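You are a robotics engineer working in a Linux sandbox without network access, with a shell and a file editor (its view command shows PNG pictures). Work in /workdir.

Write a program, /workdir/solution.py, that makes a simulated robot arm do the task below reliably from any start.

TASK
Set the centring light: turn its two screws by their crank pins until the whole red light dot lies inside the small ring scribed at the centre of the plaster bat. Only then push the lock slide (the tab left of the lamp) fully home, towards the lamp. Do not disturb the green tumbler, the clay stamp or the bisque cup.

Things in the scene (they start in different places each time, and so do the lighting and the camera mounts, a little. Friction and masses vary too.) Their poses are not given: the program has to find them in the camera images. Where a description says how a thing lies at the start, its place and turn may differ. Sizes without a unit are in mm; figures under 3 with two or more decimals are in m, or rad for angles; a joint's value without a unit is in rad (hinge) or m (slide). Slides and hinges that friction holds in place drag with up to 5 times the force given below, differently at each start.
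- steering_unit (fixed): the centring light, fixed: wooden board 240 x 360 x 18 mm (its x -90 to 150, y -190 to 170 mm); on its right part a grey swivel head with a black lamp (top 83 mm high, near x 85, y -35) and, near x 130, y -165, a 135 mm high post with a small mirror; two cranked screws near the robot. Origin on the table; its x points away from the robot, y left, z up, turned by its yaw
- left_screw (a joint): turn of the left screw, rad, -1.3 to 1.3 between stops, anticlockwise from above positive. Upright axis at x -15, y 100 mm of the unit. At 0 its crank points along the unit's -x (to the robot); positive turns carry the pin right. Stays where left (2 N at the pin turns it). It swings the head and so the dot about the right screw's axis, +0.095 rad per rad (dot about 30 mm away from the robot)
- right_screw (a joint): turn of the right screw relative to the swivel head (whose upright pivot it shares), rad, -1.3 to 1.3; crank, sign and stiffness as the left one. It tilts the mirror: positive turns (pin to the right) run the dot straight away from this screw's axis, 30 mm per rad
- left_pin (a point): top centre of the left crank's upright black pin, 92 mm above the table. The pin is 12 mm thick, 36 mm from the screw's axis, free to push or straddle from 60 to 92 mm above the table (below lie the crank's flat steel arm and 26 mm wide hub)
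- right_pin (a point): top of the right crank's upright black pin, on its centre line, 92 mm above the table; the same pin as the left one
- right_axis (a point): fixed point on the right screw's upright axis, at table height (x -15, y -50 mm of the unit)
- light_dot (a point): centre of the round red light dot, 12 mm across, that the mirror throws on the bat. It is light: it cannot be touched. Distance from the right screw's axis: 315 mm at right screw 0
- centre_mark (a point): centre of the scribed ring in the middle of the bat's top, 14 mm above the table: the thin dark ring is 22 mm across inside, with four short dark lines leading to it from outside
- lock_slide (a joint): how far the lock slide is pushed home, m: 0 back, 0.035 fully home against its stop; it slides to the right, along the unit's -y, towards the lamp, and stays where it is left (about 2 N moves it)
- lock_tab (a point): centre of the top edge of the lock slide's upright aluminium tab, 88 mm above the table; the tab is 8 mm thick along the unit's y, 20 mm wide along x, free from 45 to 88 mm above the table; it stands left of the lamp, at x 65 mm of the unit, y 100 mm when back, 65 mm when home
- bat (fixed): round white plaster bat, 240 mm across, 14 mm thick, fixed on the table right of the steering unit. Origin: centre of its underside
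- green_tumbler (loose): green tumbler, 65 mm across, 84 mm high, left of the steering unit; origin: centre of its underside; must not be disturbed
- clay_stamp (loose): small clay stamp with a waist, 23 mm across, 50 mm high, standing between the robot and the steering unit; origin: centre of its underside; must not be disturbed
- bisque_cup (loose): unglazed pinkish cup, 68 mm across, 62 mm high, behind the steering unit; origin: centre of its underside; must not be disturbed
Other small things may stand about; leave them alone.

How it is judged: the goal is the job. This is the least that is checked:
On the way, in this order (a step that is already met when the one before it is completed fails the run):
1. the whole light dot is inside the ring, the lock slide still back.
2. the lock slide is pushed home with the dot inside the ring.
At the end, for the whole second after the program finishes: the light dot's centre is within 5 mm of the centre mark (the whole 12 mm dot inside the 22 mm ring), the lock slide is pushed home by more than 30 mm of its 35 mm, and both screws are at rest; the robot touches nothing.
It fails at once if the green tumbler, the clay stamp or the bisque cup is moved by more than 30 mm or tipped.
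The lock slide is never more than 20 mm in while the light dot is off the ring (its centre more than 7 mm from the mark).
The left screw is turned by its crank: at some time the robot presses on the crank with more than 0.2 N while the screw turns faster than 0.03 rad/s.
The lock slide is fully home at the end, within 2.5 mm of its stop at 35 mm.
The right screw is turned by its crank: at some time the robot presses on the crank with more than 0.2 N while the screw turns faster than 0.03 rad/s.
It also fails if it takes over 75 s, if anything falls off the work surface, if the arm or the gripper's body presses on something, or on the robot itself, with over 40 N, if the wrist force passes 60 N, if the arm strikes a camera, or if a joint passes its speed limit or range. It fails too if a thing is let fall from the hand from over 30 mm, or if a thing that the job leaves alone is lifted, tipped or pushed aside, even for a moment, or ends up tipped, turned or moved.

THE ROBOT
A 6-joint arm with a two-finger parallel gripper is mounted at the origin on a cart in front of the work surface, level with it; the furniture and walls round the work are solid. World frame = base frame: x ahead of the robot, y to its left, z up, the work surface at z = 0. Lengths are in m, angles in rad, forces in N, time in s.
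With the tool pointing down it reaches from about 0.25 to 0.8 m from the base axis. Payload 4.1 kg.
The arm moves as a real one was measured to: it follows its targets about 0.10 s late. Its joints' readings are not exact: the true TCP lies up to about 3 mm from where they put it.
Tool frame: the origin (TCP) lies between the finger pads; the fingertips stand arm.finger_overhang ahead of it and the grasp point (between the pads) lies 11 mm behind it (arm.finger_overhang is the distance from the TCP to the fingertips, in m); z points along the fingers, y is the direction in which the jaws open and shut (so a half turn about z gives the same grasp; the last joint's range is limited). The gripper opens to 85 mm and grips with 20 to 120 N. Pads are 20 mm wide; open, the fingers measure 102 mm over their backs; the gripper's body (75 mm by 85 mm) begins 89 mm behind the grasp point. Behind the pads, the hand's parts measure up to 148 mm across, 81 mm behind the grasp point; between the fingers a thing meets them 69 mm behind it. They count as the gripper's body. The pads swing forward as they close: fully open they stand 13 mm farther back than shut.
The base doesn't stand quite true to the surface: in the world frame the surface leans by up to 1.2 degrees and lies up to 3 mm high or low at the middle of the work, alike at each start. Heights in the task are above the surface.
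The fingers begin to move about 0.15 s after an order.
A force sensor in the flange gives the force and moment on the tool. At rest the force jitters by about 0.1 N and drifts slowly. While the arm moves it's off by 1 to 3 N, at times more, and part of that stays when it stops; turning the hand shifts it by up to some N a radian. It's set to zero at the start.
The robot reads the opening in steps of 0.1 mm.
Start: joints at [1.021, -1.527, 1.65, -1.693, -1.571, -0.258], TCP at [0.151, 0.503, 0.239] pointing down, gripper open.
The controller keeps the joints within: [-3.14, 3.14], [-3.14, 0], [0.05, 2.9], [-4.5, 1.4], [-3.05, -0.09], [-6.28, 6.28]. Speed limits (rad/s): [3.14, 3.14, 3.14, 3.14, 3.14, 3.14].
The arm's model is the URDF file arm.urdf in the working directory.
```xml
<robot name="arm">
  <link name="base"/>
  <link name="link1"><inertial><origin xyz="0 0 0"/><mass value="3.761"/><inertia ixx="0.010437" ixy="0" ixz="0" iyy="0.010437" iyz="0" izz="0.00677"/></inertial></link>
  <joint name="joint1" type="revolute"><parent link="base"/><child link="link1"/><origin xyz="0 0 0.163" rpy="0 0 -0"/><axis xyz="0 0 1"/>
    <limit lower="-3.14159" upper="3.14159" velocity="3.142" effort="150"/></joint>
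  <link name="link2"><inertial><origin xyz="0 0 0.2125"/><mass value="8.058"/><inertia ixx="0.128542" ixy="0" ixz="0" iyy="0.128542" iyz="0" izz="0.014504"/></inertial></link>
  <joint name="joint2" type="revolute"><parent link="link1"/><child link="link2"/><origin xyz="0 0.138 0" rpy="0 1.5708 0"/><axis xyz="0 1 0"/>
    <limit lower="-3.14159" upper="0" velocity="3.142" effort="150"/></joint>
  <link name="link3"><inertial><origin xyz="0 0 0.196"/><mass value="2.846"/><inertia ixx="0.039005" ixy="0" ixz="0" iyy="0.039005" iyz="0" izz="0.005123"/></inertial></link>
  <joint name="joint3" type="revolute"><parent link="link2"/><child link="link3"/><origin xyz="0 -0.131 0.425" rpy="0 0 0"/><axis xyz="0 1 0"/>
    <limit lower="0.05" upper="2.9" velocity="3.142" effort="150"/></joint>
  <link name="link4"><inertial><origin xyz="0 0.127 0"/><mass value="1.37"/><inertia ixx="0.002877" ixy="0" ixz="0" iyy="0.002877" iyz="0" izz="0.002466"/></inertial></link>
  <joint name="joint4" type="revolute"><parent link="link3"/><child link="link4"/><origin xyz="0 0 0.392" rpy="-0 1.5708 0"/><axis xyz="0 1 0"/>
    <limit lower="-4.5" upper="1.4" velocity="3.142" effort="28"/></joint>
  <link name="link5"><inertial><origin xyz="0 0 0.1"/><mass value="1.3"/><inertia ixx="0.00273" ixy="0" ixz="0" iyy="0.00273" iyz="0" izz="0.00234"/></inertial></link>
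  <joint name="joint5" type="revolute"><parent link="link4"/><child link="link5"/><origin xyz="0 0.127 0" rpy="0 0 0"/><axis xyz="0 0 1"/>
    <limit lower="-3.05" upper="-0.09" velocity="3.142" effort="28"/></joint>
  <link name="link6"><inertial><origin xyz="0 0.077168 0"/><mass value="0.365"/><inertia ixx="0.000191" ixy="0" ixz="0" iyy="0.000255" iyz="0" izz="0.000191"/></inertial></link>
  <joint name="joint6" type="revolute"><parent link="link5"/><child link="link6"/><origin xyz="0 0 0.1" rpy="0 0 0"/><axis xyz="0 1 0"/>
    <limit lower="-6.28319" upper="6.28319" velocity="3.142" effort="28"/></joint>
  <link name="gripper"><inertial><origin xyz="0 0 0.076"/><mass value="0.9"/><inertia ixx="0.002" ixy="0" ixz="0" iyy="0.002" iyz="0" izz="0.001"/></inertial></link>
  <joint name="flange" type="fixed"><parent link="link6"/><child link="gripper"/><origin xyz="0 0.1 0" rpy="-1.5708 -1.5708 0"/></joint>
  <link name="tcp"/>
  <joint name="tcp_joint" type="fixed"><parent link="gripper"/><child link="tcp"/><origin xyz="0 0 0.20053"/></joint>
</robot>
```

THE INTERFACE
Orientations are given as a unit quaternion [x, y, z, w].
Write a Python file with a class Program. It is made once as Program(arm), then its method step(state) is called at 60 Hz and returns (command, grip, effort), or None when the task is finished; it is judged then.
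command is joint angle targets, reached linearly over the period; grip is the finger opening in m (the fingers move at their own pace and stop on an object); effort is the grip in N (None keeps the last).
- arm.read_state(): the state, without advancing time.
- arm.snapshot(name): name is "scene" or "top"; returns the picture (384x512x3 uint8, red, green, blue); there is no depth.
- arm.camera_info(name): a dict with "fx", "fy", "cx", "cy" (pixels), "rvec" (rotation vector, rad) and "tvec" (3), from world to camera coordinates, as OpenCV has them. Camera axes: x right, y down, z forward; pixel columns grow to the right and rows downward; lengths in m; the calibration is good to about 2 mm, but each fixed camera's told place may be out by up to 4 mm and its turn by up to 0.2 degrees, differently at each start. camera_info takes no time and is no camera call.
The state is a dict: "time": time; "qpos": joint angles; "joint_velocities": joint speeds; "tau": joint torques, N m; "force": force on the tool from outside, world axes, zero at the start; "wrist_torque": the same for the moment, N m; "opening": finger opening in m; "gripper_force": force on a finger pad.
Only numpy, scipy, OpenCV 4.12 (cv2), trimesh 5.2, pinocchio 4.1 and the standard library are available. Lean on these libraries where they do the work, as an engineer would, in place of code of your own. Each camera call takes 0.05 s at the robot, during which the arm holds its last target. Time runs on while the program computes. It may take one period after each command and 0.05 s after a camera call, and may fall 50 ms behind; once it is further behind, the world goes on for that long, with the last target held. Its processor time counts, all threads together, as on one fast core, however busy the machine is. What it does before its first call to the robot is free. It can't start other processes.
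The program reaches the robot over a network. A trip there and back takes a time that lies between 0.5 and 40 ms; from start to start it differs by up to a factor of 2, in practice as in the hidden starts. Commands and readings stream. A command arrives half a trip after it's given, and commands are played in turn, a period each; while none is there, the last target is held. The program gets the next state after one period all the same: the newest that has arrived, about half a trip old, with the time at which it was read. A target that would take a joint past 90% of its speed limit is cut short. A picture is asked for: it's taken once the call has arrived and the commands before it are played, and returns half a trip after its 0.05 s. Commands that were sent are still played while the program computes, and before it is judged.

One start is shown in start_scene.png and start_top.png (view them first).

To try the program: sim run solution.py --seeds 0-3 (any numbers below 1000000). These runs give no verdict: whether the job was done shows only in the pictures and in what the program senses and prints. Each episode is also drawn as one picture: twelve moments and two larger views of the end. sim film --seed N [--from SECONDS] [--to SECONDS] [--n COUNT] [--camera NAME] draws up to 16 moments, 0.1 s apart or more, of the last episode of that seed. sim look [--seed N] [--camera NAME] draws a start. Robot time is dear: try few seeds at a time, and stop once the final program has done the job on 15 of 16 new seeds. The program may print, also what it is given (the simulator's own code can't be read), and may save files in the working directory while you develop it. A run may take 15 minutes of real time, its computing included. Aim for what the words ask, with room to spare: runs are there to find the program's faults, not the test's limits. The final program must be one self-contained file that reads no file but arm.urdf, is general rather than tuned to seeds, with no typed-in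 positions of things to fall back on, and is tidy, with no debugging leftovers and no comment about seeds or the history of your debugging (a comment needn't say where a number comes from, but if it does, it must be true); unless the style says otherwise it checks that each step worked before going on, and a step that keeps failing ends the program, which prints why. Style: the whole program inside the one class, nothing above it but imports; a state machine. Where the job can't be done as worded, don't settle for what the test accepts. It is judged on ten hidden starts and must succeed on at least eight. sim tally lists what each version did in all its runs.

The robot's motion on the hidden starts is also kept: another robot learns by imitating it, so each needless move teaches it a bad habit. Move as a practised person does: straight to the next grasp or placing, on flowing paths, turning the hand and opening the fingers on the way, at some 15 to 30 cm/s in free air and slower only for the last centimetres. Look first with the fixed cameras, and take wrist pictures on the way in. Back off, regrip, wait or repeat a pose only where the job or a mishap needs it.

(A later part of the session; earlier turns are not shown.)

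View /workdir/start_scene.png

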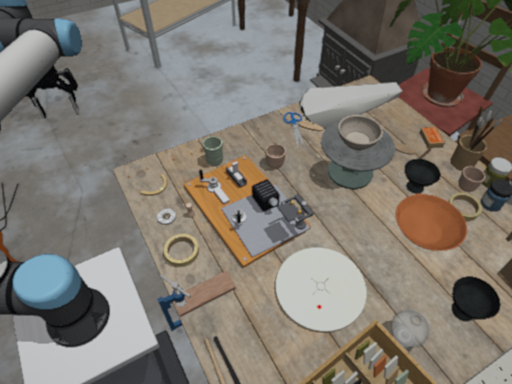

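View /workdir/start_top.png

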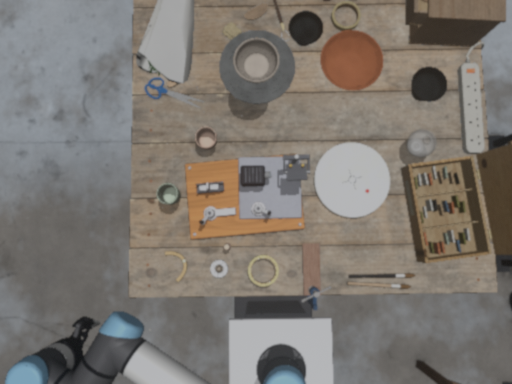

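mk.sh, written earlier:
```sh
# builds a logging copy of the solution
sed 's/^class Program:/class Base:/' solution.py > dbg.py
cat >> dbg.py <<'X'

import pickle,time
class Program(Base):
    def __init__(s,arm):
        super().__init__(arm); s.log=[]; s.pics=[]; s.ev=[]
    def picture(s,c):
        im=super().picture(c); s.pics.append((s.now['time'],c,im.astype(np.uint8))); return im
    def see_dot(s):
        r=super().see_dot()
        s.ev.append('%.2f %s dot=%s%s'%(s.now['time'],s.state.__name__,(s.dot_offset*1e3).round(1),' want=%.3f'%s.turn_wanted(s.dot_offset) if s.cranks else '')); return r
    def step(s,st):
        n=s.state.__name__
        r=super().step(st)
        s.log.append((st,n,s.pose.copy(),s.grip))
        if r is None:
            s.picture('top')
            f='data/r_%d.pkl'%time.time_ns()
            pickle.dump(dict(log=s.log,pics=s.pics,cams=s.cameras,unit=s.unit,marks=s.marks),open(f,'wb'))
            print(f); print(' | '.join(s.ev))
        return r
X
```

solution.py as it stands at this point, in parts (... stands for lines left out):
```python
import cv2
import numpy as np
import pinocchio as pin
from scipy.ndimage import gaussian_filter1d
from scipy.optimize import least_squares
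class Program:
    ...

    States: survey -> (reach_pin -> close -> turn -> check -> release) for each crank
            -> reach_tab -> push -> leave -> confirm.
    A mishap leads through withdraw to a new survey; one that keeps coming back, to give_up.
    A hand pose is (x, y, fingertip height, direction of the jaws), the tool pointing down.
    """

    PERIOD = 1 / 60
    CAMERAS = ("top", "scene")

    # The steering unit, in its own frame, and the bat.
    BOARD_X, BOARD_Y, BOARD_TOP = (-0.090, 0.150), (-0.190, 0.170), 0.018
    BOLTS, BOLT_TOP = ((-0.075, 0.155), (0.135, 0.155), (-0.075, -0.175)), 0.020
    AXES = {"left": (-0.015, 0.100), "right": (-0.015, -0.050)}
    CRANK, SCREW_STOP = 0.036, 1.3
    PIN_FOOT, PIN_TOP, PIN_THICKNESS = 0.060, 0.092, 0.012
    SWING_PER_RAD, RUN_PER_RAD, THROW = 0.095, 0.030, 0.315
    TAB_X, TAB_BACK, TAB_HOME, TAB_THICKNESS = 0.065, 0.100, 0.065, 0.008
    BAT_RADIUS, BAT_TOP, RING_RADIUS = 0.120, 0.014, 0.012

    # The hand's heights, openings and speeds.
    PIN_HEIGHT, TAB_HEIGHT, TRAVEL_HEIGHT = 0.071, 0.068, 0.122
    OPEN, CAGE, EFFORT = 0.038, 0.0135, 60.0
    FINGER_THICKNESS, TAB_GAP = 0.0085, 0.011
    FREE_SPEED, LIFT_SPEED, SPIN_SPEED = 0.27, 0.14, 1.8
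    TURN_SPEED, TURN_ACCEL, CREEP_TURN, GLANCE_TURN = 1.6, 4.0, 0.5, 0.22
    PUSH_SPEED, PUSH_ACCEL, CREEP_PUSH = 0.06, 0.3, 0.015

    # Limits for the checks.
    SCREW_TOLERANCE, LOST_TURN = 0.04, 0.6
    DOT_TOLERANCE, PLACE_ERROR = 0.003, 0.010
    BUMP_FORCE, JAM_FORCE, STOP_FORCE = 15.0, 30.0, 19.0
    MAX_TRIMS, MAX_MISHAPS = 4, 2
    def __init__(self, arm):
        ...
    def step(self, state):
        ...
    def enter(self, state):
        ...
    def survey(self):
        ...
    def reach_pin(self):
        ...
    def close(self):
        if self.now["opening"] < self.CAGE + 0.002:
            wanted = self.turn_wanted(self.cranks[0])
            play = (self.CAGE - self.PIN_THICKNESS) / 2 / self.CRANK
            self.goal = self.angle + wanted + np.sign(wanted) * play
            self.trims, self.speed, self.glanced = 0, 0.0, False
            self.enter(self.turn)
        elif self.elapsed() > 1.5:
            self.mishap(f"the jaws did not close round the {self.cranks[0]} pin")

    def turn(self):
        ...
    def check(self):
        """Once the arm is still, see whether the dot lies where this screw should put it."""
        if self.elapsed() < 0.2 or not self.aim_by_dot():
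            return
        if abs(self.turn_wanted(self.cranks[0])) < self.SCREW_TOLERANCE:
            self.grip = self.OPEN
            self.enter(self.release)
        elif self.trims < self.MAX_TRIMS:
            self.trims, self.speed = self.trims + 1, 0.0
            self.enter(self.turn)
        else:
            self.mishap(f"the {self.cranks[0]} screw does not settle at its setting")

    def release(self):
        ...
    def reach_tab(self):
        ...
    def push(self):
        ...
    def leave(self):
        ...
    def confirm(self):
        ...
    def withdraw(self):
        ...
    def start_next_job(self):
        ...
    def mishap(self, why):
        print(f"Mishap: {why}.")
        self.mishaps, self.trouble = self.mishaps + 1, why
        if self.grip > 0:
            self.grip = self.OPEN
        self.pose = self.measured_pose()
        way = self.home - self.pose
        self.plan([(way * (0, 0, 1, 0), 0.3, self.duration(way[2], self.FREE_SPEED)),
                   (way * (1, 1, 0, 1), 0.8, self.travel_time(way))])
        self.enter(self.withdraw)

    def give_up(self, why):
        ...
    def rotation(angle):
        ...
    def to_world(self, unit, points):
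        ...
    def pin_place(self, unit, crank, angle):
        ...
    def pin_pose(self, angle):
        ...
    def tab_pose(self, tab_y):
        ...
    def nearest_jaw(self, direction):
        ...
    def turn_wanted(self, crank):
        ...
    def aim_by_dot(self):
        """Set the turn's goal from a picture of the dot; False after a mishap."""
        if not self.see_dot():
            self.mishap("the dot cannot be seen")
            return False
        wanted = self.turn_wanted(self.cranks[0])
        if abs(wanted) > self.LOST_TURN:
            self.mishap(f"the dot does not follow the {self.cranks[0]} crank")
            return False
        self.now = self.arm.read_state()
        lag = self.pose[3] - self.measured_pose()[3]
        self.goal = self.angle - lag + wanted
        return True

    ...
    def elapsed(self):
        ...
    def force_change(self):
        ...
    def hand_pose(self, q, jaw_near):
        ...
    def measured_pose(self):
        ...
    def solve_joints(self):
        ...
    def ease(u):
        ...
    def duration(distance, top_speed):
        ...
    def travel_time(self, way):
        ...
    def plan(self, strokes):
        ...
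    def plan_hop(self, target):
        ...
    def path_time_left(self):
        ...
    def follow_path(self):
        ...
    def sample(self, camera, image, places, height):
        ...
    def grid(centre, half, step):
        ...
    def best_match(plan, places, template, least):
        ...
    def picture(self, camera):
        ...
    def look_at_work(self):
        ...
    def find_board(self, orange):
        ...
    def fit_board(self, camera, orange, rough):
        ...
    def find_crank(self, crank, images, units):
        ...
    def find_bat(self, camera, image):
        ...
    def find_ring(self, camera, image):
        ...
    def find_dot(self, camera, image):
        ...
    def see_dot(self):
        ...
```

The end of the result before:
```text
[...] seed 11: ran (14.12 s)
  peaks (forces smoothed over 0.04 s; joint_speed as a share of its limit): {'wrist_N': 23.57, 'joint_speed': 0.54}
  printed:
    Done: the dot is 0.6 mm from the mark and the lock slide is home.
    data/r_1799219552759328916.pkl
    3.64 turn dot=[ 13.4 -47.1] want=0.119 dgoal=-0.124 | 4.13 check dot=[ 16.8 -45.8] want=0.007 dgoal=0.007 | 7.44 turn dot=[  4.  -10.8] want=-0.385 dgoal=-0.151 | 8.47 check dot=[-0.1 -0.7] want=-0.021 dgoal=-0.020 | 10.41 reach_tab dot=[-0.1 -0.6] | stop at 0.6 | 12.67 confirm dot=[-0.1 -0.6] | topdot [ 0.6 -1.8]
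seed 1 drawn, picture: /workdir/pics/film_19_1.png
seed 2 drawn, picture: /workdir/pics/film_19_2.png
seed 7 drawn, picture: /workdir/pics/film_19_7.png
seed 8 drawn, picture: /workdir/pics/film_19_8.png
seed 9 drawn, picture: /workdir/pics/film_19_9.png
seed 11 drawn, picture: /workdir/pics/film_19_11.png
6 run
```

```bash
cd /workdir; cat > /tmp/p.py <<'E'
s=open('solution.py').read()
def R(a,b):
    global s
    assert s.count(a)==1,(a,s.count(a))
    s=s.replace(a,b)
R("PERIOD = 1 / 60","PERIOD, PICTURE_TIME = 1 / 60, 0.05")
R("0.038, 0.0135, 60.0","0.042, 0.0135, 60.0\n    PLAY = (CAGE - PIN_THICKNESS) / CRANK")
R("0.0085, 0.011","0.0085, 0.013")
R("0.5, 0.22","0.5, 0.26")
R("0.04, 0.6","0.04, 0.7")
R('''            play = (self.CAGE - self.PIN_THICKNESS) / 2 / self.CRANK
            self.goal = self.angle + wanted + np.sign(wanted) * play
''','''            self.sense = np.sign(wanted)
            self.goal = self.angle + wanted + self.sense * self.PLAY / 2
''')
R('''            self.trims, self.speed = self.trims + 1, 0.0
''','''            if (self.goal - self.angle) * self.sense < 0:
                self.sense = -self.sense
                self.goal += self.sense * self.PLAY
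            self.trims, self.speed = self.trims + 1, 0.0
''')
R('''        self.now = self.arm.read_state()
        lag = self.pose[3] - self.measured_pose()[3]
''','''        after = self.arm.read_state()
        q_pictured = after["qpos"] - self.PICTURE_TIME * after["joint_velocities"]
        lag = self.pose[3] - self.hand_pose(q_pictured, self.pose[3])[3]
''')
open('solution.py','w').write(s)
E
python3 /tmp/p.py; sh mk.sh
cp dbg.py fault.py; cat >> fault.py <<'E'
    def look_at_work(s):
        r=super().look_at_work()
        if s.mishaps==0:
            a=s.unit[2]+s.crank_angles['left']
            s.unit[:2]+=0.025*np.array([np.sin(a),-np.cos(a)])
        return r
E
sim run dbg.py --seeds 9,12,13; sim run fault.py --seeds 14
```

```text
seed 9: ran (14.53 s, 0.05 s of it while the program computed)
  peaks (forces smoothed over 0.04 s; joint_speed as a share of its limit): {'wrist_N': 21.95, 'joint_speed': 0.54}
  printed:
    Done: the dot is 0.5 mm from the mark and the lock slide is home.
    data/r_1799219624392698060.pkl
    4.36 turn dot=[ 14.5 -51.8] want=0.225 dgoal=-0.071 | 5.01 check dot=[ 21.6 -49. ] want=-0.007 dgoal=-0.007 | 8.28 turn dot=[ 1.8 -3.2] want=-0.120 dgoal=0.182 | 8.72 check dot=[0.3 0.4] want=0.010 dgoal=0.010 | 10.71 reach_tab dot=[0.3 0.5] | stop at 2.2 | 13.09 confirm dot=[0.3 0.4] | topdot [-0.5 -0.5]
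seed 12: ran (14.0 s, 0.05 s of it while the program computed)
  peaks (forces smoothed over 0.04 s; joint_speed as a share of its limit): {'wrist_N': 22.85, 'joint_speed': 0.62}
  printed:
    Done: the dot is 0.5 mm from the mark and the lock slide is home.
    data/r_1799219618755658683.pkl
    3.84 turn dot=[  5.9 -36.1] want=0.183 dgoal=-0.115 | 4.42 check dot=[ 11.4 -34.5] want=0.010 dgoal=0.010 | 7.49 turn dot=[ 1.9 -6.2] want=-0.216 dgoal=0.081 | 8.13 check dot=[-0.3 -0.4] want=-0.008 dgoal=-0.007 | 10.27 reach_tab dot=[-0.3 -0.4] | stop at 0.1 | 12.53 confirm dot=[-0.3 -0.3] | topdot [-1.2 -0.6]
seed 13: ran (14.8 s)
  peaks (forces smoothed over 0.04 s; joint_speed as a share of its limit): {'wrist_N': 23.85, 'joint_speed': 0.64}
  printed:
    Done: the dot is 0.3 mm from the mark and the lock slide is home.
    data/r_1799219621407768886.pkl
    4.18 turn dot=[  6.7 -58.8] want=0.190 dgoal=-0.111 | 4.78 check dot=[ 12.9 -57.4] want=-0.003 dgoal=-0.004 | 8.34 turn dot=[ 1.5 -7.7] want=-0.260 dgoal=0.038 | 9.08 check dot=[0.  0.3] want=0.009 dgoal=0.009 | 11.03 reach_tab dot=[0.1 0.3] | stop at 0.6 | 13.34 confirm dot=[0.  0.3] | topdot [-0.2 -0.6]
seed 9 drawn, picture: /workdir/pics/film_22_9.png
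seed 12 drawn, picture: /workdir/pics/film_22_12.png
seed 13 drawn, picture: /workdir/pics/film_22_13.png
3 run
seed 14: stopped at 2.53 s: the force at the wrist passed 60 N (2.53 s)
  peaks (forces smoothed over 0.04 s; joint_speed as a share of its limit): {'wrist_N': 61.37, 'joint_speed': 0.42}
  printed:
    Mishap: the fingers came down on the left crank.
seed 14 drawn, picture: /workdir/pics/film_23_14.png
1 run
```

```bash
cd /workdir; sed -i 's/(way \* (0, 0, 1, 0), 0.3,/(way * (0, 0, 1, 0), 0.0,/; s/(way \* (1, 1, 0, 1), 0.8,/(way * (1, 1, 0, 1), 0.5,/' solution.py; sh mk.sh
cp dbg.py fault.py; cat >> fault.py <<'E'
    def look_at_work(s):
        s.PIN_HEIGHT=0.11 if s.mishaps==0 else Base.PIN_HEIGHT
        s.TAB_HEIGHT=0.11 if s.mishaps<2 else Base.TAB_HEIGHT
        return super().look_at_work()
E
sim run fault.py --seeds 14; cat solution.py
```

```text
seed 14: ran (29.67 s, 0.05 s of it while the program computed)
  peaks (forces smoothed over 0.04 s; joint_speed as a share of its limit): {'wrist_N': 23.93, 'joint_speed': 0.69}
  printed:
    Mishap: the dot does not follow the left crank.
    Mishap: the lock slide's stop was not felt.
    Done: the dot is 0.4 mm from the mark and the lock slide is home.
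    data/r_1799219680609480624.pkl
    3.80 turn dot=[-33.1 -57. ] want=1.595 dgoal=0.000 | 10.62 turn dot=[  5.9 -45.1] want=0.359 dgoal=0.064 | 11.57 check dot=[ 16.1 -41. ] want=0.026 dgoal=0.026 | 14.68 turn dot=[ 0.9 -3.8] want=-0.128 dgoal=0.174 | 15.16 check dot=[-0.5  0. ] want=0.008 dgoal=0.008 | 17.02 reach_tab dot=[-0.5  0.1] | 25.65 reach_tab dot=[-0.4  0.1] | stop at 4.7 | 28.23 confirm dot=[-0.4  0.1] | topdot [ 0.1 -0.7]
seed 14 drawn, picture: /workdir/pics/film_24_14.png
1 run
import cv2
import numpy as np
import pinocchio as pin
from scipy.ndimage import gaussian_filter1d
from scipy.optimize import least_squares


class Program:
    """Sets the centring light by its two cranks, then pushes the lock slide home.

    Seen from the right screw's axis, the left screw sets the dot's bearing and the right screw
    its distance, so each is turned once. The jaws hold a pin loosely and turn with its crank:
    the pin can slide along the pads, and a small error in the axis's place builds up no force.

    States: survey -> (reach_pin -> close -> turn -> check -> release) for each crank
            -> reach_tab -> push -> leave -> confirm.
    A mishap leads through withdraw to a new survey; one that keeps coming back, to give_up.
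    A hand pose is (x, y, fingertip height, direction of the jaws), the tool pointing down.
    """

    PERIOD, PICTURE_TIME = 1 / 60, 0.05
    CAMERAS = ("top", "scene")

    # The steering unit, in its own frame, and the bat.
    BOARD_X, BOARD_Y, BOARD_TOP = (-0.090, 0.150), (-0.190, 0.170), 0.018
    BOLTS, BOLT_TOP = ((-0.075, 0.155), (0.135, 0.155), (-0.075, -0.175)), 0.020
    AXES = {"left": (-0.015, 0.100), "right": (-0.015, -0.050)}
    CRANK, SCREW_STOP = 0.036, 1.3
    PIN_FOOT, PIN_TOP, PIN_THICKNESS = 0.060, 0.092, 0.012
    SWING_PER_RAD, RUN_PER_RAD, THROW = 0.095, 0.030, 0.315
    TAB_X, TAB_BACK, TAB_HOME, TAB_THICKNESS = 0.065, 0.100, 0.065, 0.008
    BAT_RADIUS, BAT_TOP, RING_RADIUS = 0.120, 0.014, 0.012

    # The hand's heights, openings and speeds.
    PIN_HEIGHT, TAB_HEIGHT, TRAVEL_HEIGHT = 0.071, 0.068, 0.122
    OPEN, CAGE, EFFORT = 0.042, 0.0135, 60.0
    PLAY = (CAGE - PIN_THICKNESS) / CRANK
    FINGER_THICKNESS, TAB_GAP = 0.0085, 0.013
    FREE_SPEED, LIFT_SPEED, SPIN_SPEED = 0.27, 0.14, 1.8
    TURN_SPEED, TURN_ACCEL, CREEP_TURN, GLANCE_TURN = 1.6, 4.0, 0.5, 0.26
    PUSH_SPEED, PUSH_ACCEL, CREEP_PUSH = 0.06, 0.3, 0.015

    # Limits for the checks.
    SCREW_TOLERANCE, LOST_TURN = 0.04, 0.7
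    DOT_TOLERANCE, PLACE_ERROR = 0.003, 0.010
    BUMP_FORCE, JAM_FORCE, STOP_FORCE = 15.0, 30.0, 19.0
    MAX_TRIMS, MAX_MISHAPS = 4, 2

    def __init__(self, arm):
        self.arm = arm
        self.model = pin.buildModelFromUrdf("arm.urdf")
        self.data = self.model.createData()
        self.tcp = self.model.getFrameId("tcp")
        self.mishaps = 0
        self.grip = self.OPEN
        self.now = arm.read_state()
        self.q = np.array(self.now["qpos"])
        self.pose = self.home = self.hand_pose(self.q, 0.0)
        self.enter(self.survey)

    def step(self, state):
        self.now = state
        self.ticks += 1
        self.state()
        if self.state is None:
            return None
        self.solve_joints()
        return self.q.copy(), self.grip, self.EFFORT

    def enter(self, state):
        self.state, self.ticks = state, 0
        self.rest_force = np.array(self.now["force"])

    # ------------------------------------------------------------------ states

    def survey(self):
        """Find the unit, its cranks, the ring and the dot with both fixed cameras."""
        problem = self.look_at_work()
        if problem:
            return self.mishap(problem)
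        self.cranks = [crank for crank in self.AXES if abs(self.turn_wanted(crank)) > self.SCREW_TOLERANCE]
        self.start_next_job()

    def reach_pin(self):
        if self.force_change()[2] > self.BUMP_FORCE:
            return self.mishap(f"the fingers came down on the {self.cranks[0]} crank")
        arrived = self.follow_path()
        if self.path_time_left() < 0.2:
            self.grip = self.CAGE
        if arrived:
            self.enter(self.close)

    def close(self):
        if self.now["opening"] < self.CAGE + 0.002:
            wanted = self.turn_wanted(self.cranks[0])
            self.sense = np.sign(wanted)
            self.goal = self.angle + wanted + self.sense * self.PLAY / 2
            self.trims, self.speed, self.glanced = 0, 0.0, False
            self.enter(self.turn)
        elif self.elapsed() > 1.5:
            self.mishap(f"the jaws did not close round the {self.cranks[0]} pin")

    def turn(self):
        """Carry the pin round its axis; one glance at the dot near the end corrects the goal."""
        if np.linalg.norm(self.force_change()) > self.JAM_FORCE:
            return self.mishap(f"the {self.cranks[0]} crank jams")
        if not self.glanced and abs(self.goal - self.angle) < self.GLANCE_TURN:
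            self.glanced = True
            if not self.aim_by_dot():
                return
        to_go = abs(self.goal - self.angle)
        if self.glanced:
            limit = min(self.CREEP_TURN, np.sqrt(2 * self.TURN_ACCEL * to_go))
        else:
            braking = max(to_go - self.GLANCE_TURN - 0.05, 0)
            limit = min(self.TURN_SPEED, np.sqrt(self.CREEP_TURN ** 2 + 2 * self.TURN_ACCEL * braking))
        self.speed = min(limit, self.speed + self.TURN_ACCEL * self.PERIOD)
        self.angle += np.sign(self.goal - self.angle) * min(to_go, self.speed * self.PERIOD)
        self.pose = self.pin_pose(self.angle)
        if to_go <= self.speed * self.PERIOD:
            self.enter(self.check)

    def check(self):
        """Once the arm is still, see whether the dot lies where this screw should put it."""
        if self.elapsed() < 0.2 or not self.aim_by_dot():
            return
        if abs(self.turn_wanted(self.cranks[0])) < self.SCREW_TOLERANCE:
            self.grip = self.OPEN
            self.enter(self.release)
        elif self.trims < self.MAX_TRIMS:
            if (self.goal - self.angle) * self.sense < 0:
                self.sense = -self.sense
                self.goal += self.sense * self.PLAY
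            self.trims, self.speed = self.trims + 1, 0.0
            self.enter(self.turn)
        else:
            self.mishap(f"the {self.cranks[0]} screw does not settle at its setting")

    def release(self):
        if self.now["opening"] > self.CAGE + 0.003:
            self.cranks.pop(0)
            self.start_next_job()
        elif self.elapsed() > 1.5:
            self.give_up("the jaws do not open")

    def reach_tab(self):
        if self.force_change()[2] > self.BUMP_FORCE:
            return self.mishap("the fingers came down on the lock slide")
        if self.pose[2] > self.PIN_TOP + 0.020:
            self.grip = 0.0
        if not self.follow_path():
            return
        if not self.see_dot():
            return self.mishap("the dot cannot be seen before locking")
        if np.linalg.norm(self.dot_offset) > self.DOT_TOLERANCE:
            return self.mishap("the dot has left the ring's centre before locking")
        self.speed = 0.0
        self.enter(self.push)

    def push(self):
        """Push the tab with the back of the shut fingers until the slide meets its stop."""
        ahead = self.rotation(self.unit[2]) @ (0, -1)
        home = self.tab_pose(self.TAB_HOME)[:2]
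        past_home = (self.pose[:2] - home) @ ahead
        if -self.force_change()[:2] @ ahead > self.STOP_FORCE:
            reached = (self.measured_pose()[:2] - home) @ ahead
            if reached < -self.PLACE_ERROR:
                return self.mishap("the lock slide sticks short of its stop")
            self.plan([(np.r_[-0.010 * ahead, 0, 0], 0.0, 0.30),
                       ([0, 0, self.TRAVEL_HEIGHT - self.pose[2], 0], 0.15, 0.55)])
            return self.enter(self.leave)
        if past_home > 1.5 * self.PLACE_ERROR:
            return self.mishap("the lock slide's stop was not felt")
        limit = np.interp(past_home, (-0.012, -0.003), (self.PUSH_SPEED, self.CREEP_PUSH))
        self.speed = min(limit, self.speed + self.PUSH_ACCEL * self.PERIOD)
        self.pose = self.pose + np.r_[ahead * self.speed * self.PERIOD, 0, 0]

    def leave(self):
        if self.follow_path():
            self.enter(self.confirm)

    def confirm(self):
        if not self.see_dot():
            return self.give_up("the lock is home, but the dot cannot be seen")
        off = np.linalg.norm(self.dot_offset)
        if off > self.DOT_TOLERANCE:
            return self.give_up(f"the lock is home, but the dot is {off * 1000:.1f} mm off the mark")
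        print(f"Done: the dot is {off * 1000:.1f} mm from the mark and the lock slide is home.")
        self.state = None

    def withdraw(self):
        """Get out of the cameras' way, then look again or stop."""
        if self.follow_path():
            if self.mishaps > self.MAX_MISHAPS:
                return self.give_up(self.trouble)
            self.enter(self.survey)

    # ------------------------------------------------------------- transitions

    def start_next_job(self):
        if self.cranks:
            self.angle = self.crank_angles[self.cranks[0]]
            self.grip = self.OPEN
            self.plan_hop(self.pin_pose(self.angle))
            self.enter(self.reach_pin)
        else:
            self.plan_hop(self.tab_pose(self.TAB_BACK + self.TAB_GAP))
            self.enter(self.reach_tab)

    def mishap(self, why):
        print(f"Mishap: {why}.")
        self.mishaps, self.trouble = self.mishaps + 1, why
        if self.grip > 0:
            self.grip = self.OPEN
        self.pose = self.measured_pose()
        way = self.home - self.pose
        self.plan([(way * (0, 0, 1, 0), 0.0, self.duration(way[2], self.FREE_SPEED)),
                   (way * (1, 1, 0, 1), 0.5, self.travel_time(way))])
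        self.enter(self.withdraw)

    def give_up(self, why):
        print(f"Stopped: {why}.")
        self.state = None

    # ---------------------------------------------------------- the mechanism

    @staticmethod
    def rotation(angle):
        return np.array([[np.cos(angle), -np.sin(angle)], [np.sin(angle), np.cos(angle)]])

    def to_world(self, unit, points):
        return np.asarray(points) @ self.rotation(unit[2]).T + unit[:2]

    def pin_place(self, unit, crank, angle):
        """Where a pin stands when its crank is at this angle to the unit's -x."""
        arm = -self.CRANK * np.stack([np.cos(angle), np.sin(angle)], axis=-1)
        return self.to_world(unit, arm + self.AXES[crank])

    def pin_pose(self, angle):
        place = self.pin_place(self.unit, self.cranks[0], angle)
        return np.r_[place, self.PIN_HEIGHT, self.nearest_jaw(self.unit[2] + angle + np.pi / 2)]

    def tab_pose(self, tab_y):
        """The pose in which the shut fingers touch the left face of a tab standing at tab_y."""
        y = tab_y + self.TAB_THICKNESS / 2 + self.FINGER_THICKNESS
        place = self.to_world(self.unit, (self.TAB_X, y))
        return np.r_[place, self.TAB_HEIGHT, self.nearest_jaw(self.unit[2] + np.pi / 2)]

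    def nearest_jaw(self, direction):
        return direction + np.pi * np.round((self.pose[3] - direction) / np.pi)

    def turn_wanted(self, crank):
        """The turn of this screw that takes its share of the dot's offset away."""
        mark = self.mark - self.to_world(self.unit, self.AXES["right"])
        dot = mark + self.dot_offset
        if crank == "left":
            return np.angle(complex(*mark) / complex(*dot)) / self.SWING_PER_RAD
        return (np.linalg.norm(mark) - np.linalg.norm(dot)) / self.RUN_PER_RAD

    def aim_by_dot(self):
        """Set the turn's goal from a picture of the dot; False after a mishap."""
        if not self.see_dot():
            self.mishap("the dot cannot be seen")
            return False
        wanted = self.turn_wanted(self.cranks[0])
        if abs(wanted) > self.LOST_TURN:
            self.mishap(f"the dot does not follow the {self.cranks[0]} crank")
            return False
        after = self.arm.read_state()
        q_pictured = after["qpos"] - self.PICTURE_TIME * after["joint_velocities"]
        lag = self.pose[3] - self.hand_pose(q_pictured, self.pose[3])[3]
        self.goal = self.angle - lag + wanted
        return True

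    # ------------------------------------------------------------------ motion

    def elapsed(self):
        return self.ticks * self.PERIOD

    def force_change(self):
        return self.now["force"] - self.rest_force

    def hand_pose(self, q, jaw_near):
        pin.framesForwardKinematics(self.model, self.data, np.asarray(q))
        frame = self.data.oMf[self.tcp]
        x, y, z = frame.translation
        jaw = np.arctan2(frame.rotation[1, 1], frame.rotation[0, 1])
        jaw += 2 * np.pi * np.round((jaw_near - jaw) / (2 * np.pi))
        return np.array([x, y, z - self.arm.finger_overhang, jaw])

    def measured_pose(self):
        return self.hand_pose(self.now["qpos"], self.pose[3])

    def solve_joints(self):
        x, y, z, jaw = self.pose
        c, s = np.cos(jaw), np.sin(jaw)
        target = pin.SE3(np.array([[-s, c, 0], [c, s, 0], [0, 0, -1.0]]),
                         np.array([x, y, z + self.arm.finger_overhang]))
        for _ in range(3):
            pin.framesForwardKinematics(self.model, self.data, self.q)
            error = pin.log6(self.data.oMf[self.tcp].actInv(target)).vector
            jacobian = pin.computeFrameJacobian(self.model, self.data, self.q, self.tcp)
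            self.q = self.q + np.linalg.solve(jacobian, error)

    @staticmethod
    def ease(u):
        """Progress of a stroke: smooth ramps over its first and last thirds, steady between."""
        u = np.clip(u, 0, 1)
        near = min(u, 1 - u)
        done = 0.75 * (near - np.sin(3 * np.pi * near) / (3 * np.pi)) if near < 1 / 3 else 1.5 * near - 0.25
        return done if u <= 0.5 else 1 - done

    @staticmethod
    def duration(distance, top_speed):
        return max(1.5 * abs(distance) / top_speed, 0.4)

    def travel_time(self, way):
        return max(self.duration(np.linalg.norm(way[:2]), self.FREE_SPEED),
                   self.duration(way[3], self.SPIN_SPEED))

    def plan(self, strokes):
        """A path is a sum of strokes (change of pose, start, duration), which overlap in time."""
        self.path_start = self.pose.copy()
        self.strokes = [(np.asarray(change, float), start, span) for change, start, span in strokes]

    def plan_hop(self, target):
        """One arc: up to travel height (or sloping down to it), across, and down on the target."""
        way = target - self.pose
        rise = self.TRAVEL_HEIGHT - self.pose[2]
        drop = target[2] - self.TRAVEL_HEIGHT
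        across = self.travel_time(way)
        lift = self.duration(rise, self.LIFT_SPEED) if rise > 0 else across
        start = 0.45 * lift if rise > 0 else 0.0
        self.plan([((0, 0, rise, 0), 0.0, lift),
                   (way * (1, 1, 0, 1), start, across),
                   ((0, 0, drop, 0), start + across - 0.3, 1.25 * self.duration(drop, self.LIFT_SPEED))])

    def path_time_left(self):
        return max(start + span for _, start, span in self.strokes) - self.elapsed()

    def follow_path(self):
        """Advance along the planned path; True at its end."""
        self.pose = self.path_start + sum(change * self.ease((self.elapsed() - start) / span)
                                          for change, start, span in self.strokes)
        return self.path_time_left() <= 0

    # ------------------------------------------------------------------ vision

    def sample(self, camera, image, places, height):
        """The image's values at a 2-D array of places (x, y) at the given height(s)."""
        info = self.cameras[camera]
        turn = cv2.Rodrigues(np.asarray(info["rvec"], float))[0]
        seen = places @ turn[:, :2].T + np.multiply.outer(height, turn[:, 2]) + info["tvec"]
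        pixels = seen[..., :2] / seen[..., 2:] * (info["fx"], info["fy"]) + (info["cx"], info["cy"])
        return cv2.remap(image, pixels.astype(np.float32), None, cv2.INTER_LINEAR)

    @staticmethod
    def grid(centre, half, step):
        offsets = np.arange(-round(half / step), round(half / step) + 1) * step
        return np.stack(np.meshgrid(offsets, offsets, indexing="ij"), axis=-1) + centre

    @staticmethod
    def best_match(plan, places, template, least):
        """The place on which the template fits best, finer than the grid; None for a poor fit."""
        match = cv2.matchTemplate(plan, template, cv2.TM_CCOEFF)
        if cv2.matchTemplate(plan, template, cv2.TM_CCOEFF_NORMED).flat[match.argmax()] < least:
            return None
        _, labels = cv2.connectedComponents((match > 0.85 * match.max()).astype(np.uint8))
        peak = labels == labels.flat[match.argmax()]
        rim = len(template) // 2
        return np.average(places[rim:-rim, rim:-rim][peak], axis=0, weights=match[peak] - 0.85 * match.max())

    def picture(self, camera):
        return self.arm.snapshot(camera).astype(np.float32)

    def look_at_work(self):
        """Locate everything; returns what went wrong, or None."""
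        images = {camera: self.picture(camera) for camera in self.CAMERAS}
        self.cameras = {camera: self.arm.camera_info(camera) for camera in self.CAMERAS}
        orange = {camera: (image[..., 0] - image[..., 2]) / (image[..., 0] + image[..., 2] + 1)
                  for camera, image in images.items()}
        rough = self.find_board(orange["top"])
        if rough is None:
            return "the steering unit's board is not in view"
        units = {camera: self.fit_board(camera, orange[camera], rough) for camera in self.CAMERAS}
        if any(unit is None for unit in units.values()):
            return "the board's corner bolts are not in view"
        # The slanting scene view suffers more from the surface's uncertain height.
        self.unit = 0.6 * units["top"] + 0.4 * units["scene"]

        self.crank_angles = {crank: self.find_crank(crank, images, units) for crank in self.AXES}
        if None in self.crank_angles.values():
            return "a crank pin is not in view"

        self.marks = {camera: self.find_ring(camera, images[camera]) for camera in self.CAMERAS}
        if any(mark is None for mark in self.marks.values()):
            return "the bat and its ring are not in view"
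        self.mark = 0.6 * self.marks["top"] + 0.4 * self.marks["scene"]
        self.dot_offset = self.find_dot("scene", images["scene"])
        if self.dot_offset is None:
            return "the dot is not on the bat"
        return None

    def find_board(self, orange):
        """Rough pose of the unit: the orange patch that spans a rectangle of the board's size."""
        step = 0.003
        places = self.grid((0.55, 0.0), 0.55, step)
        plan = self.sample("top", orange, places, self.BOARD_TOP)
        size = np.array([np.ptp(self.BOARD_X), np.ptp(self.BOARD_Y)])
        best, best_misfit = None, 0.03
        for level in (0.26, 0.30, 0.34, 0.38):
            contours, _ = cv2.findContours((plan > level).astype(np.uint8), cv2.RETR_EXTERNAL,
                                           cv2.CHAIN_APPROX_SIMPLE)
            for contour in contours:
                if len(contour) < 8:
                    continue
                corners = cv2.boxPoints(cv2.minAreaRect(contour))[:, ::-1] * step + places[0, 0]
                short, long = sorted(np.diff(corners[:3], axis=0), key=np.linalg.norm)
                misfit = np.abs(np.linalg.norm([short, long], axis=1) - size).max()
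                if misfit < best_misfit:
                    yaw = np.arctan(short[1] / short[0])
                    middle = self.rotation(yaw) @ (np.mean(self.BOARD_X), np.mean(self.BOARD_Y))
                    best, best_misfit = np.r_[corners.mean(axis=0) - middle, yaw], misfit
        return best

    def fit_board(self, camera, orange, rough):
        """The unit's pose as this camera sees it, from the corner bolts: grey spots in the orange."""
        step = 0.001
        radius = np.linalg.norm(self.grid((0, 0), 0.012, step), axis=2)
        spot = np.interp(radius, (0.003, 0.009), (1, 0)).astype(np.float32)
        disc = cv2.getStructuringElement(cv2.MORPH_ELLIPSE, (19, 19))
        bolts, found = [], []
        for bolt in self.BOLTS:
            places = self.to_world(rough, self.grid(bolt, 0.032, step))
            plan = self.sample(camera, orange, places, self.BOLT_TOP)
            place = self.best_match(cv2.morphologyEx(plan, cv2.MORPH_BLACKHAT, disc), places, spot, 0.8)
            if place is not None:
                bolts.append(bolt)
                found.append(place)
        if len(bolts) < 2:
            return None
        fit = least_squares(lambda unit: (self.to_world(unit, bolts) - found).ravel(), rough)
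        return fit.x if np.abs(fit.fun).max() < 0.008 else None

    def find_crank(self, crank, images, units):
        """The crank angle at which both cameras see black along the pin."""
        angles = np.arange(-self.SCREW_STOP - 0.15, self.SCREW_STOP + 0.15, 0.01)
        heights = np.linspace(self.PIN_FOOT + 0.008, self.PIN_TOP - 0.002, 6)
        shade = 0
        for camera, image in images.items():
            places = np.repeat(self.pin_place(units[camera], crank, angles)[:, None], len(heights), axis=1)
            brightness = self.sample(camera, image, places, heights).max(axis=2).mean(axis=1)
            shade = shade + brightness / np.median(brightness) / len(images)
        shade = gaussian_filter1d(shade, 4)
        return angles[shade.argmin()] if shade.min() < 0.7 else None

    def find_bat(self, camera, image):
        """Rough centre of the bat: the white disc in the area that the light is thrown on."""
        step = 0.003
        axis = np.array(self.AXES["right"])
        places = self.grid(self.to_world(self.unit, axis - (0, self.THROW)), 0.3, step)
        white = self.sample(camera, image, places, self.BAT_TOP).min(axis=2)
        radius = np.linalg.norm(self.grid((0, 0), self.BAT_RADIUS + 0.015, step), axis=2)
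        return self.best_match(white, places, (radius < self.BAT_RADIUS).astype(np.float32), 0.4)

    def find_ring(self, camera, image):
        """Centre of the thin dark ring near the bat's middle, as this camera sees it."""
        bat = self.find_bat(camera, image)
        if bat is None:
            return None
        step = 0.0005
        places = self.grid(bat, 0.026, step)
        red = self.sample(camera, np.ascontiguousarray(image[..., 0]), places, self.BAT_TOP)
        dark = cv2.morphologyEx(red, cv2.MORPH_BLACKHAT, np.ones((21, 21), np.uint8))
        radius = np.linalg.norm(self.grid((0, 0), 0.018, step), axis=2)
        ring = np.exp(-0.5 * ((radius - self.RING_RADIUS) / 0.002) ** 2).astype(np.float32)
        return self.best_match(dark, places, ring, 0.3)

    def find_dot(self, camera, image):
        """The dot's offset from the mark. Both are taken from one camera, so its error cancels."""
        offsets = self.grid((0, 0), self.BAT_RADIUS, 0.0015)
        redness = self.sample(camera, image[..., 0] - image[..., 1], offsets + self.marks[camera], self.BAT_TOP)
        on_bat = np.linalg.norm(offsets, axis=2) < self.BAT_RADIUS - 0.004
        redness = (redness - np.median(redness[on_bat])) * on_bat
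        if redness.max() < 40:
            return None
        peak = offsets[np.unravel_index(redness.argmax(), redness.shape)]
        weights = np.maximum(redness - 0.2 * redness.max(), 0) * (np.linalg.norm(offsets - peak, axis=2) < 0.015)
        return np.average(offsets.reshape(-1, 2), axis=0, weights=weights.ravel())

    def see_dot(self):
        """Update the dot's offset from the first camera that shows it; False if none does."""
        for camera in ("scene", "top"):
            offset = self.find_dot(camera, self.picture(camera))
            if offset is not None:
                self.dot_offset = offset
                return True
        return False
```

```bash
cd /workdir; sed -i 's/A mishap leads through withdraw to a new survey; one that keeps coming back, to give_up./A mishap leads through withdraw to a new survey, or to give_up after MAX_MISHAPS retries./' solution.py; sim run solution.py --seeds 1000-1015
```

```text
seed 1000: ran (13.81 s, 0.06 s of it while the program computed)
  peaks (forces smoothed over 0.04 s; joint_speed as a share of its limit): {'wrist_N': 24.85, 'joint_speed': 0.53}
  printed:
    Done: the dot is 0.2 mm from the mark and the lock slide is home.
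seed 1001: ran (13.97 s)
  peaks (forces smoothed over 0.04 s; joint_speed as a share of its limit): {'wrist_N': 23.08, 'joint_speed': 0.72}
  printed:
    Done: the dot is 0.2 mm from the mark and the lock slide is home.
seed 1002: ran (14.11 s, 0.06 s of it while the program computed)
  peaks (forces smoothed over 0.04 s; joint_speed as a share of its limit): {'wrist_N': 24.42, 'joint_speed': 0.57}
  printed:
    Done: the dot is 0.2 mm from the mark and the lock slide is home.
seed 1003: ran (14.47 s, 0.07 s of it while the program computed)
  peaks (forces smoothed over 0.04 s; joint_speed as a share of its limit): {'wrist_N': 23.39, 'joint_speed': 0.54}
  printed:
    Done: the dot is 0.0 mm from the mark and the lock slide is home.
seed 1004: ran (14.6 s)
  peaks (forces smoothed over 0.04 s; joint_speed as a share of its limit): {'wrist_N': 23.4, 'joint_speed': 0.54}
  printed:
    Done: the dot is 0.5 mm from the mark and the lock slide is home.
seed 1005: ran (14.16 s)
  peaks (forces smoothed over 0.04 s; joint_speed as a share of its limit): {'wrist_N': 23.58, 'joint_speed': 0.54}
  printed:
    Done: the dot is 1.2 mm from the mark and the lock slide is home.
seed 1006: ran (14.7 s)
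  peaks (forces smoothed over 0.04 s; joint_speed as a share of its limit): {'wrist_N': 23.92, 'joint_speed': 0.53}
  printed:
    Done: the dot is 1.1 mm from the mark and the lock slide is home.
seed 1007: ran (14.09 s)
  peaks (forces smoothed over 0.04 s; joint_speed as a share of its limit): {'wrist_N': 23.54, 'joint_speed': 0.54}
  printed:
    Done: the dot is 0.3 mm from the mark and the lock slide is home.
seed 1008: ran (14.25 s)
  peaks (forces smoothed over 0.04 s; joint_speed as a share of its limit): {'wrist_N': 23.27, 'joint_speed': 0.54}
  printed:
    Done: the dot is 1.1 mm from the mark and the lock slide is home.
seed 1009: ran (13.74 s)
  peaks (forces smoothed over 0.04 s; joint_speed as a share of its limit): {'wrist_N': 23.63, 'joint_speed': 0.54}
  printed:
    Done: the dot is 0.6 mm from the mark and the lock slide is home.
seed 1010: ran (14.72 s, 0.06 s of it while the program computed)
  peaks (forces smoothed over 0.04 s; joint_speed as a share of its limit): {'wrist_N': 23.97, 'joint_speed': 0.54}
  printed:
    Done: the dot is 1.2 mm from the mark and the lock slide is home.
seed 1011: ran (14.52 s)
  peaks (forces smoothed over 0.04 s; joint_speed as a share of its limit): {'wrist_N': 25.03, 'joint_speed': 0.62}
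  printed:
    Done: the dot is 1.3 mm from the mark and the lock slide is home.
seed 1012: ran (14.38 s)
  peaks (forces smoothed over 0.04 s; joint_speed as a share of its limit): {'wrist_N': 22.08, 'joint_speed': 0.54}
  printed:
    Done: the dot is 0.4 mm from the mark and the lock slide is home.
seed 1013: ran (14.02 s, 0.05 s of it while the program computed)
  peaks (forces smoothed over 0.04 s; joint_speed as a share of its limit): {'wrist_N': 22.62, 'joint_speed': 0.54}
  printed:
    Done: the dot is 1.6 mm from the mark and the lock slide is home.
seed 1014: ran (14.19 s, 0.05 s of it while the program computed)
  peaks (forces smoothed over 0.04 s; joint_speed as a share of its limit): {'wrist_N': 22.84, 'joint_speed': 0.53}
  printed:
    Done: the dot is 0.5 mm from the mark and the lock slide is home.
seed 1015: ran (13.32 s)
  peaks (forces smoothed over 0.04 s; joint_speed as a share of its limit): {'wrist_N': 23.19, 'joint_speed': 0.64}
  printed:
    Done: the dot is 1.1 mm from the mark and the lock slide is home.
seed 1000 drawn, picture: /workdir/pics/film_40_1000.png
seed 1001 drawn, picture: /workdir/pics/film_40_1001.png
seed 1002 drawn, picture: /workdir/pics/film_40_1002.png
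seed 1003 drawn, picture: /workdir/pics/film_40_1003.png
seed 1004 drawn, picture: /workdir/pics/film_40_1004.png
seed 1005 drawn, picture: /workdir/pics/film_40_1005.png
seed 1006 drawn, picture: /workdir/pics/film_40_1006.png
seed 1007 drawn, picture: /workdir/pics/film_40_1007.png
seed 1008 drawn, picture: /workdir/pics/film_40_1008.png
seed 1009 drawn, picture: /workdir/pics/film_40_1009.png
seed 1010 drawn, picture: /workdir/pics/film_40_1010.png
seed 1011 drawn, picture: /workdir/pics/film_40_1011.png
seed 1012 drawn, picture: /workdir/pics/film_40_1012.png
seed 1013 drawn, picture: /workdir/pics/film_40_1013.png
seed 1014 drawn, picture: /workdir/pics/film_40_1014.png
seed 1015 drawn, picture: /workdir/pics/film_40_1015.png
16 run
```

```bash
cd /workdir; python3 -c "
import cv2,numpy as np
T=[cv2.resize(cv2.imread(f'pics/film_40_{s}.png')[795:1045,780:1080],None,fx=1.65,fy=1.65,interpolation=cv2.INTER_CUBIC) for s in range(1000,1016)]
cv2.imwrite('/tmp/a.png',np.vstack([np.hstack(T[i:i+4]) for i in range(0,16,4)]))"; sim tally; rm -rf dbg.py fault.py grab.py off.py lg.py tab.py mk.sh data __pycache__; ls
```

View /tmp/a.png

```text
version 1, grab.py: 12 runs, on seeds 0-11; peak wrist force 0 N, highest fall 0 mm, largest shift of a thing to be left alone 0 mm
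version 2, dbg.py: 1 runs, on seeds 0; peak wrist force 17 N, highest fall 0 mm, largest shift of a thing to be left alone 0 mm
version 3, dbg.py: 6 runs, on seeds 1-2,7-9,11; peak wrist force 24 N, highest fall 0 mm, largest shift of a thing to be left alone 0 mm
version 4, dbg.py: 3 runs, on seeds 9,12-13; peak wrist force 24 N, highest fall 0 mm, largest shift of a thing to be left alone 0 mm
version 5, fault.py: 1 runs, on seeds 14; peak wrist force 61 N, highest fall 0 mm, largest shift of a thing to be left alone 0 mm
version 6, fault.py: 1 runs, on seeds 14; peak wrist force 24 N, highest fall 0 mm, largest shift of a thing to be left alone 0 mm
version 7, solution.py as it stands: 16 runs, on seeds 1000-1015; peak wrist force 25 N, highest fall 0 mm, largest shift of a thing to be left alone 0 mm
arm.urdf
pics
solution.py
start_scene.png
start_top.png
```

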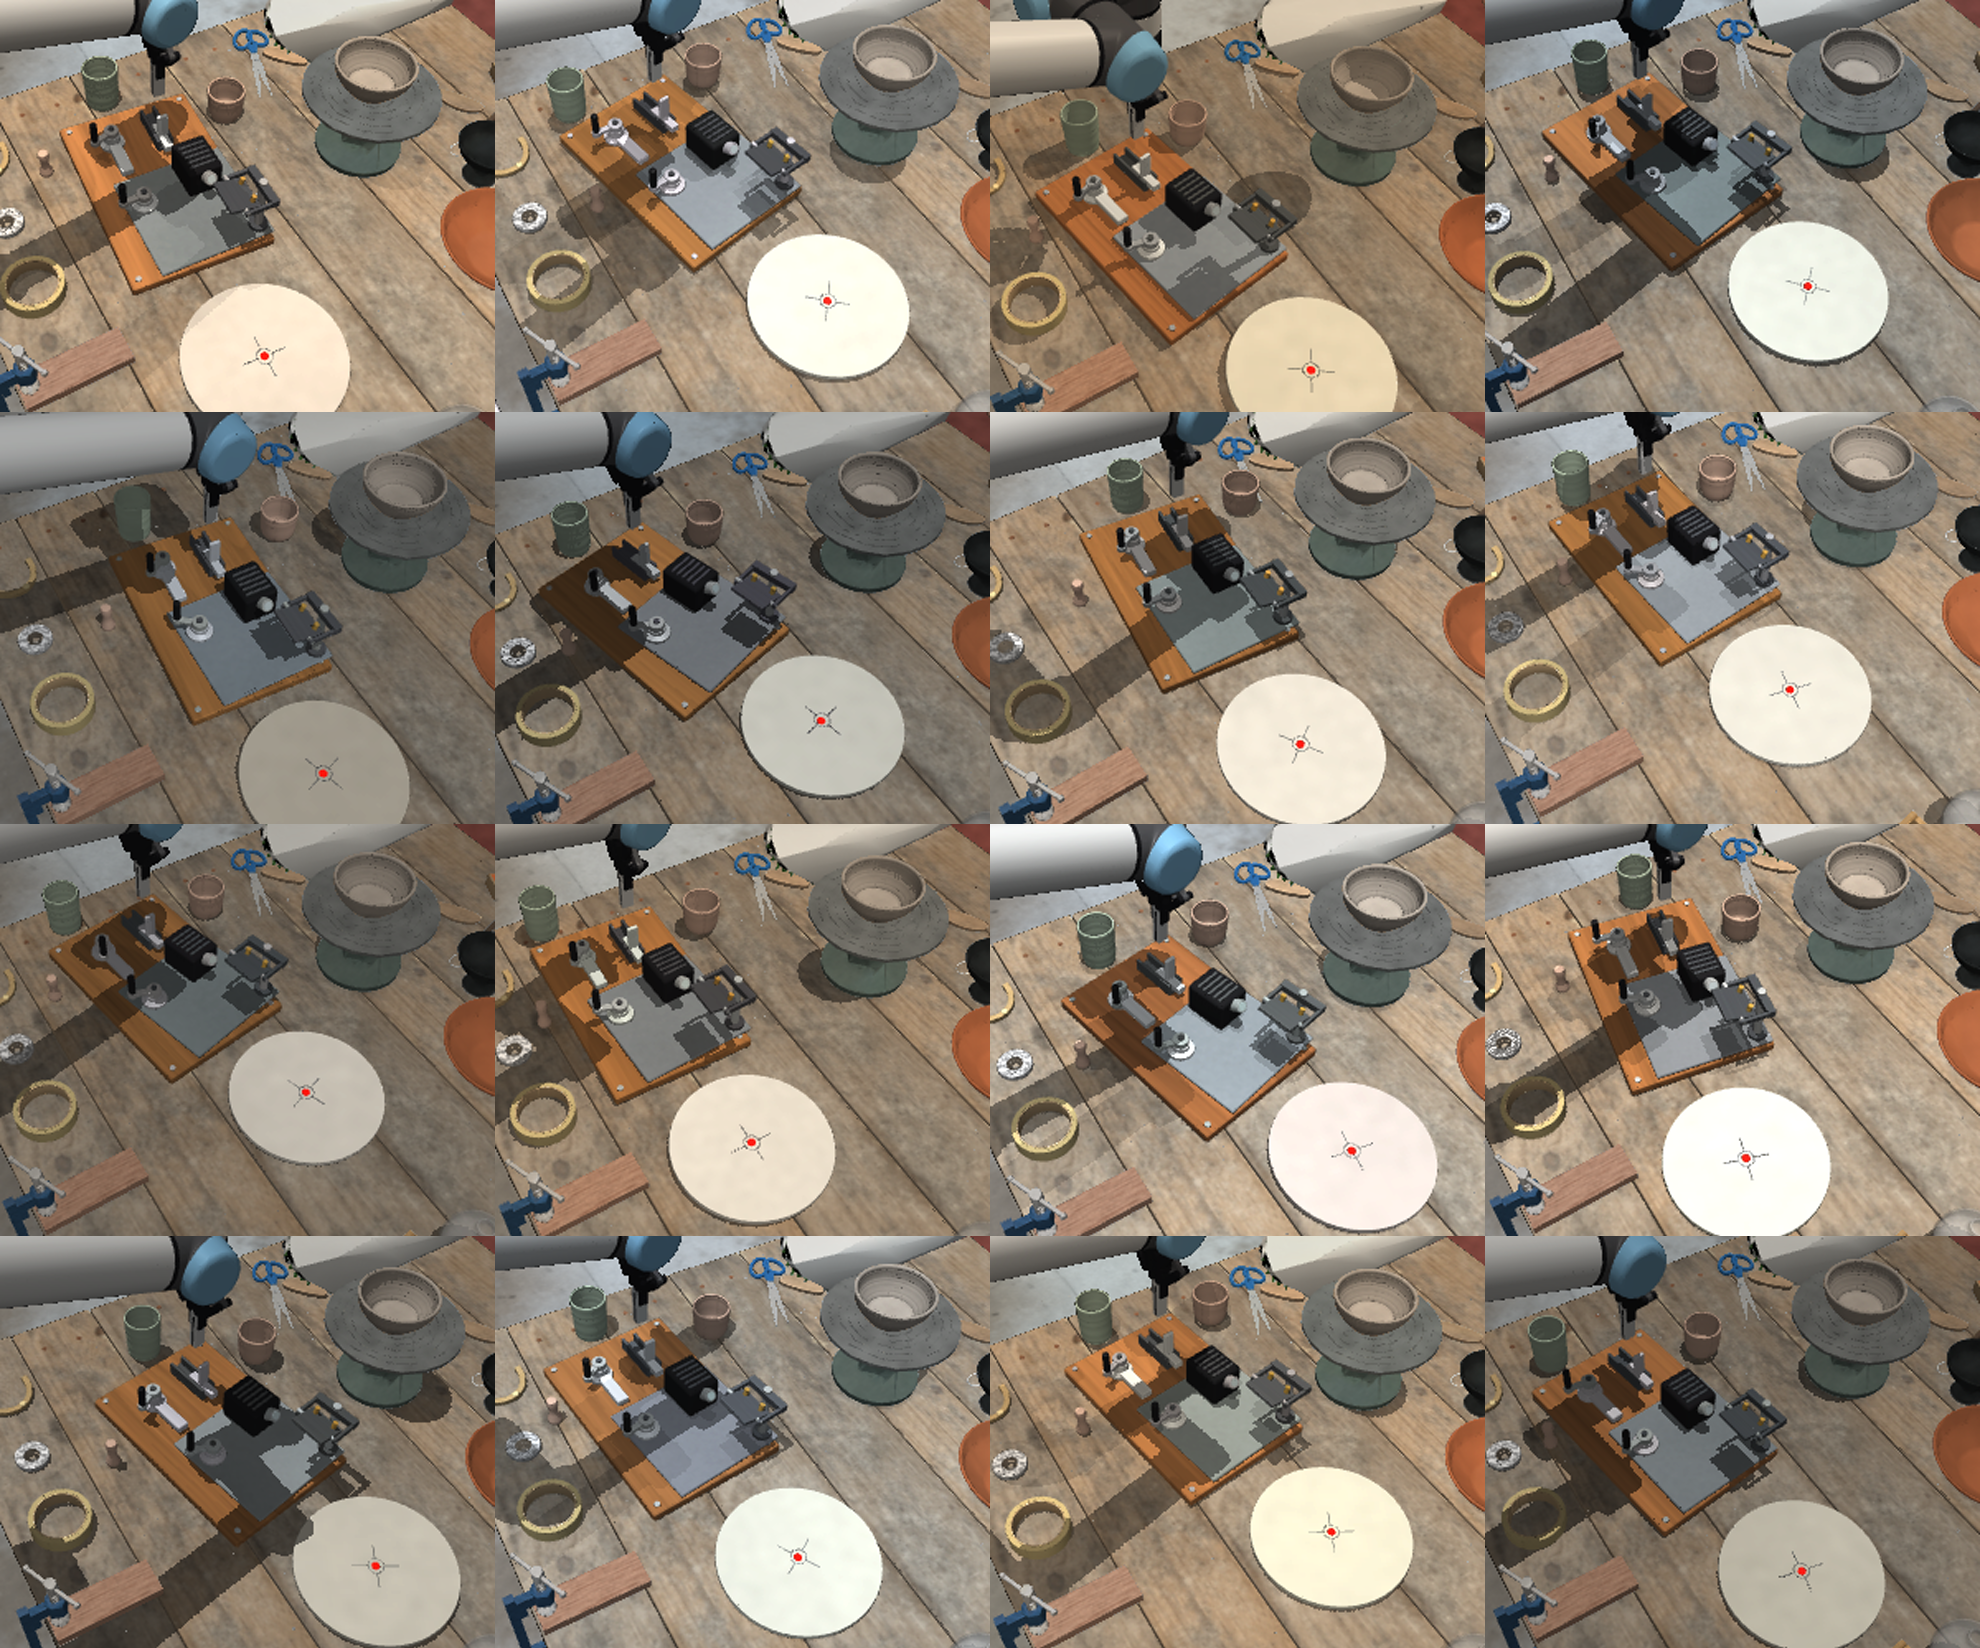

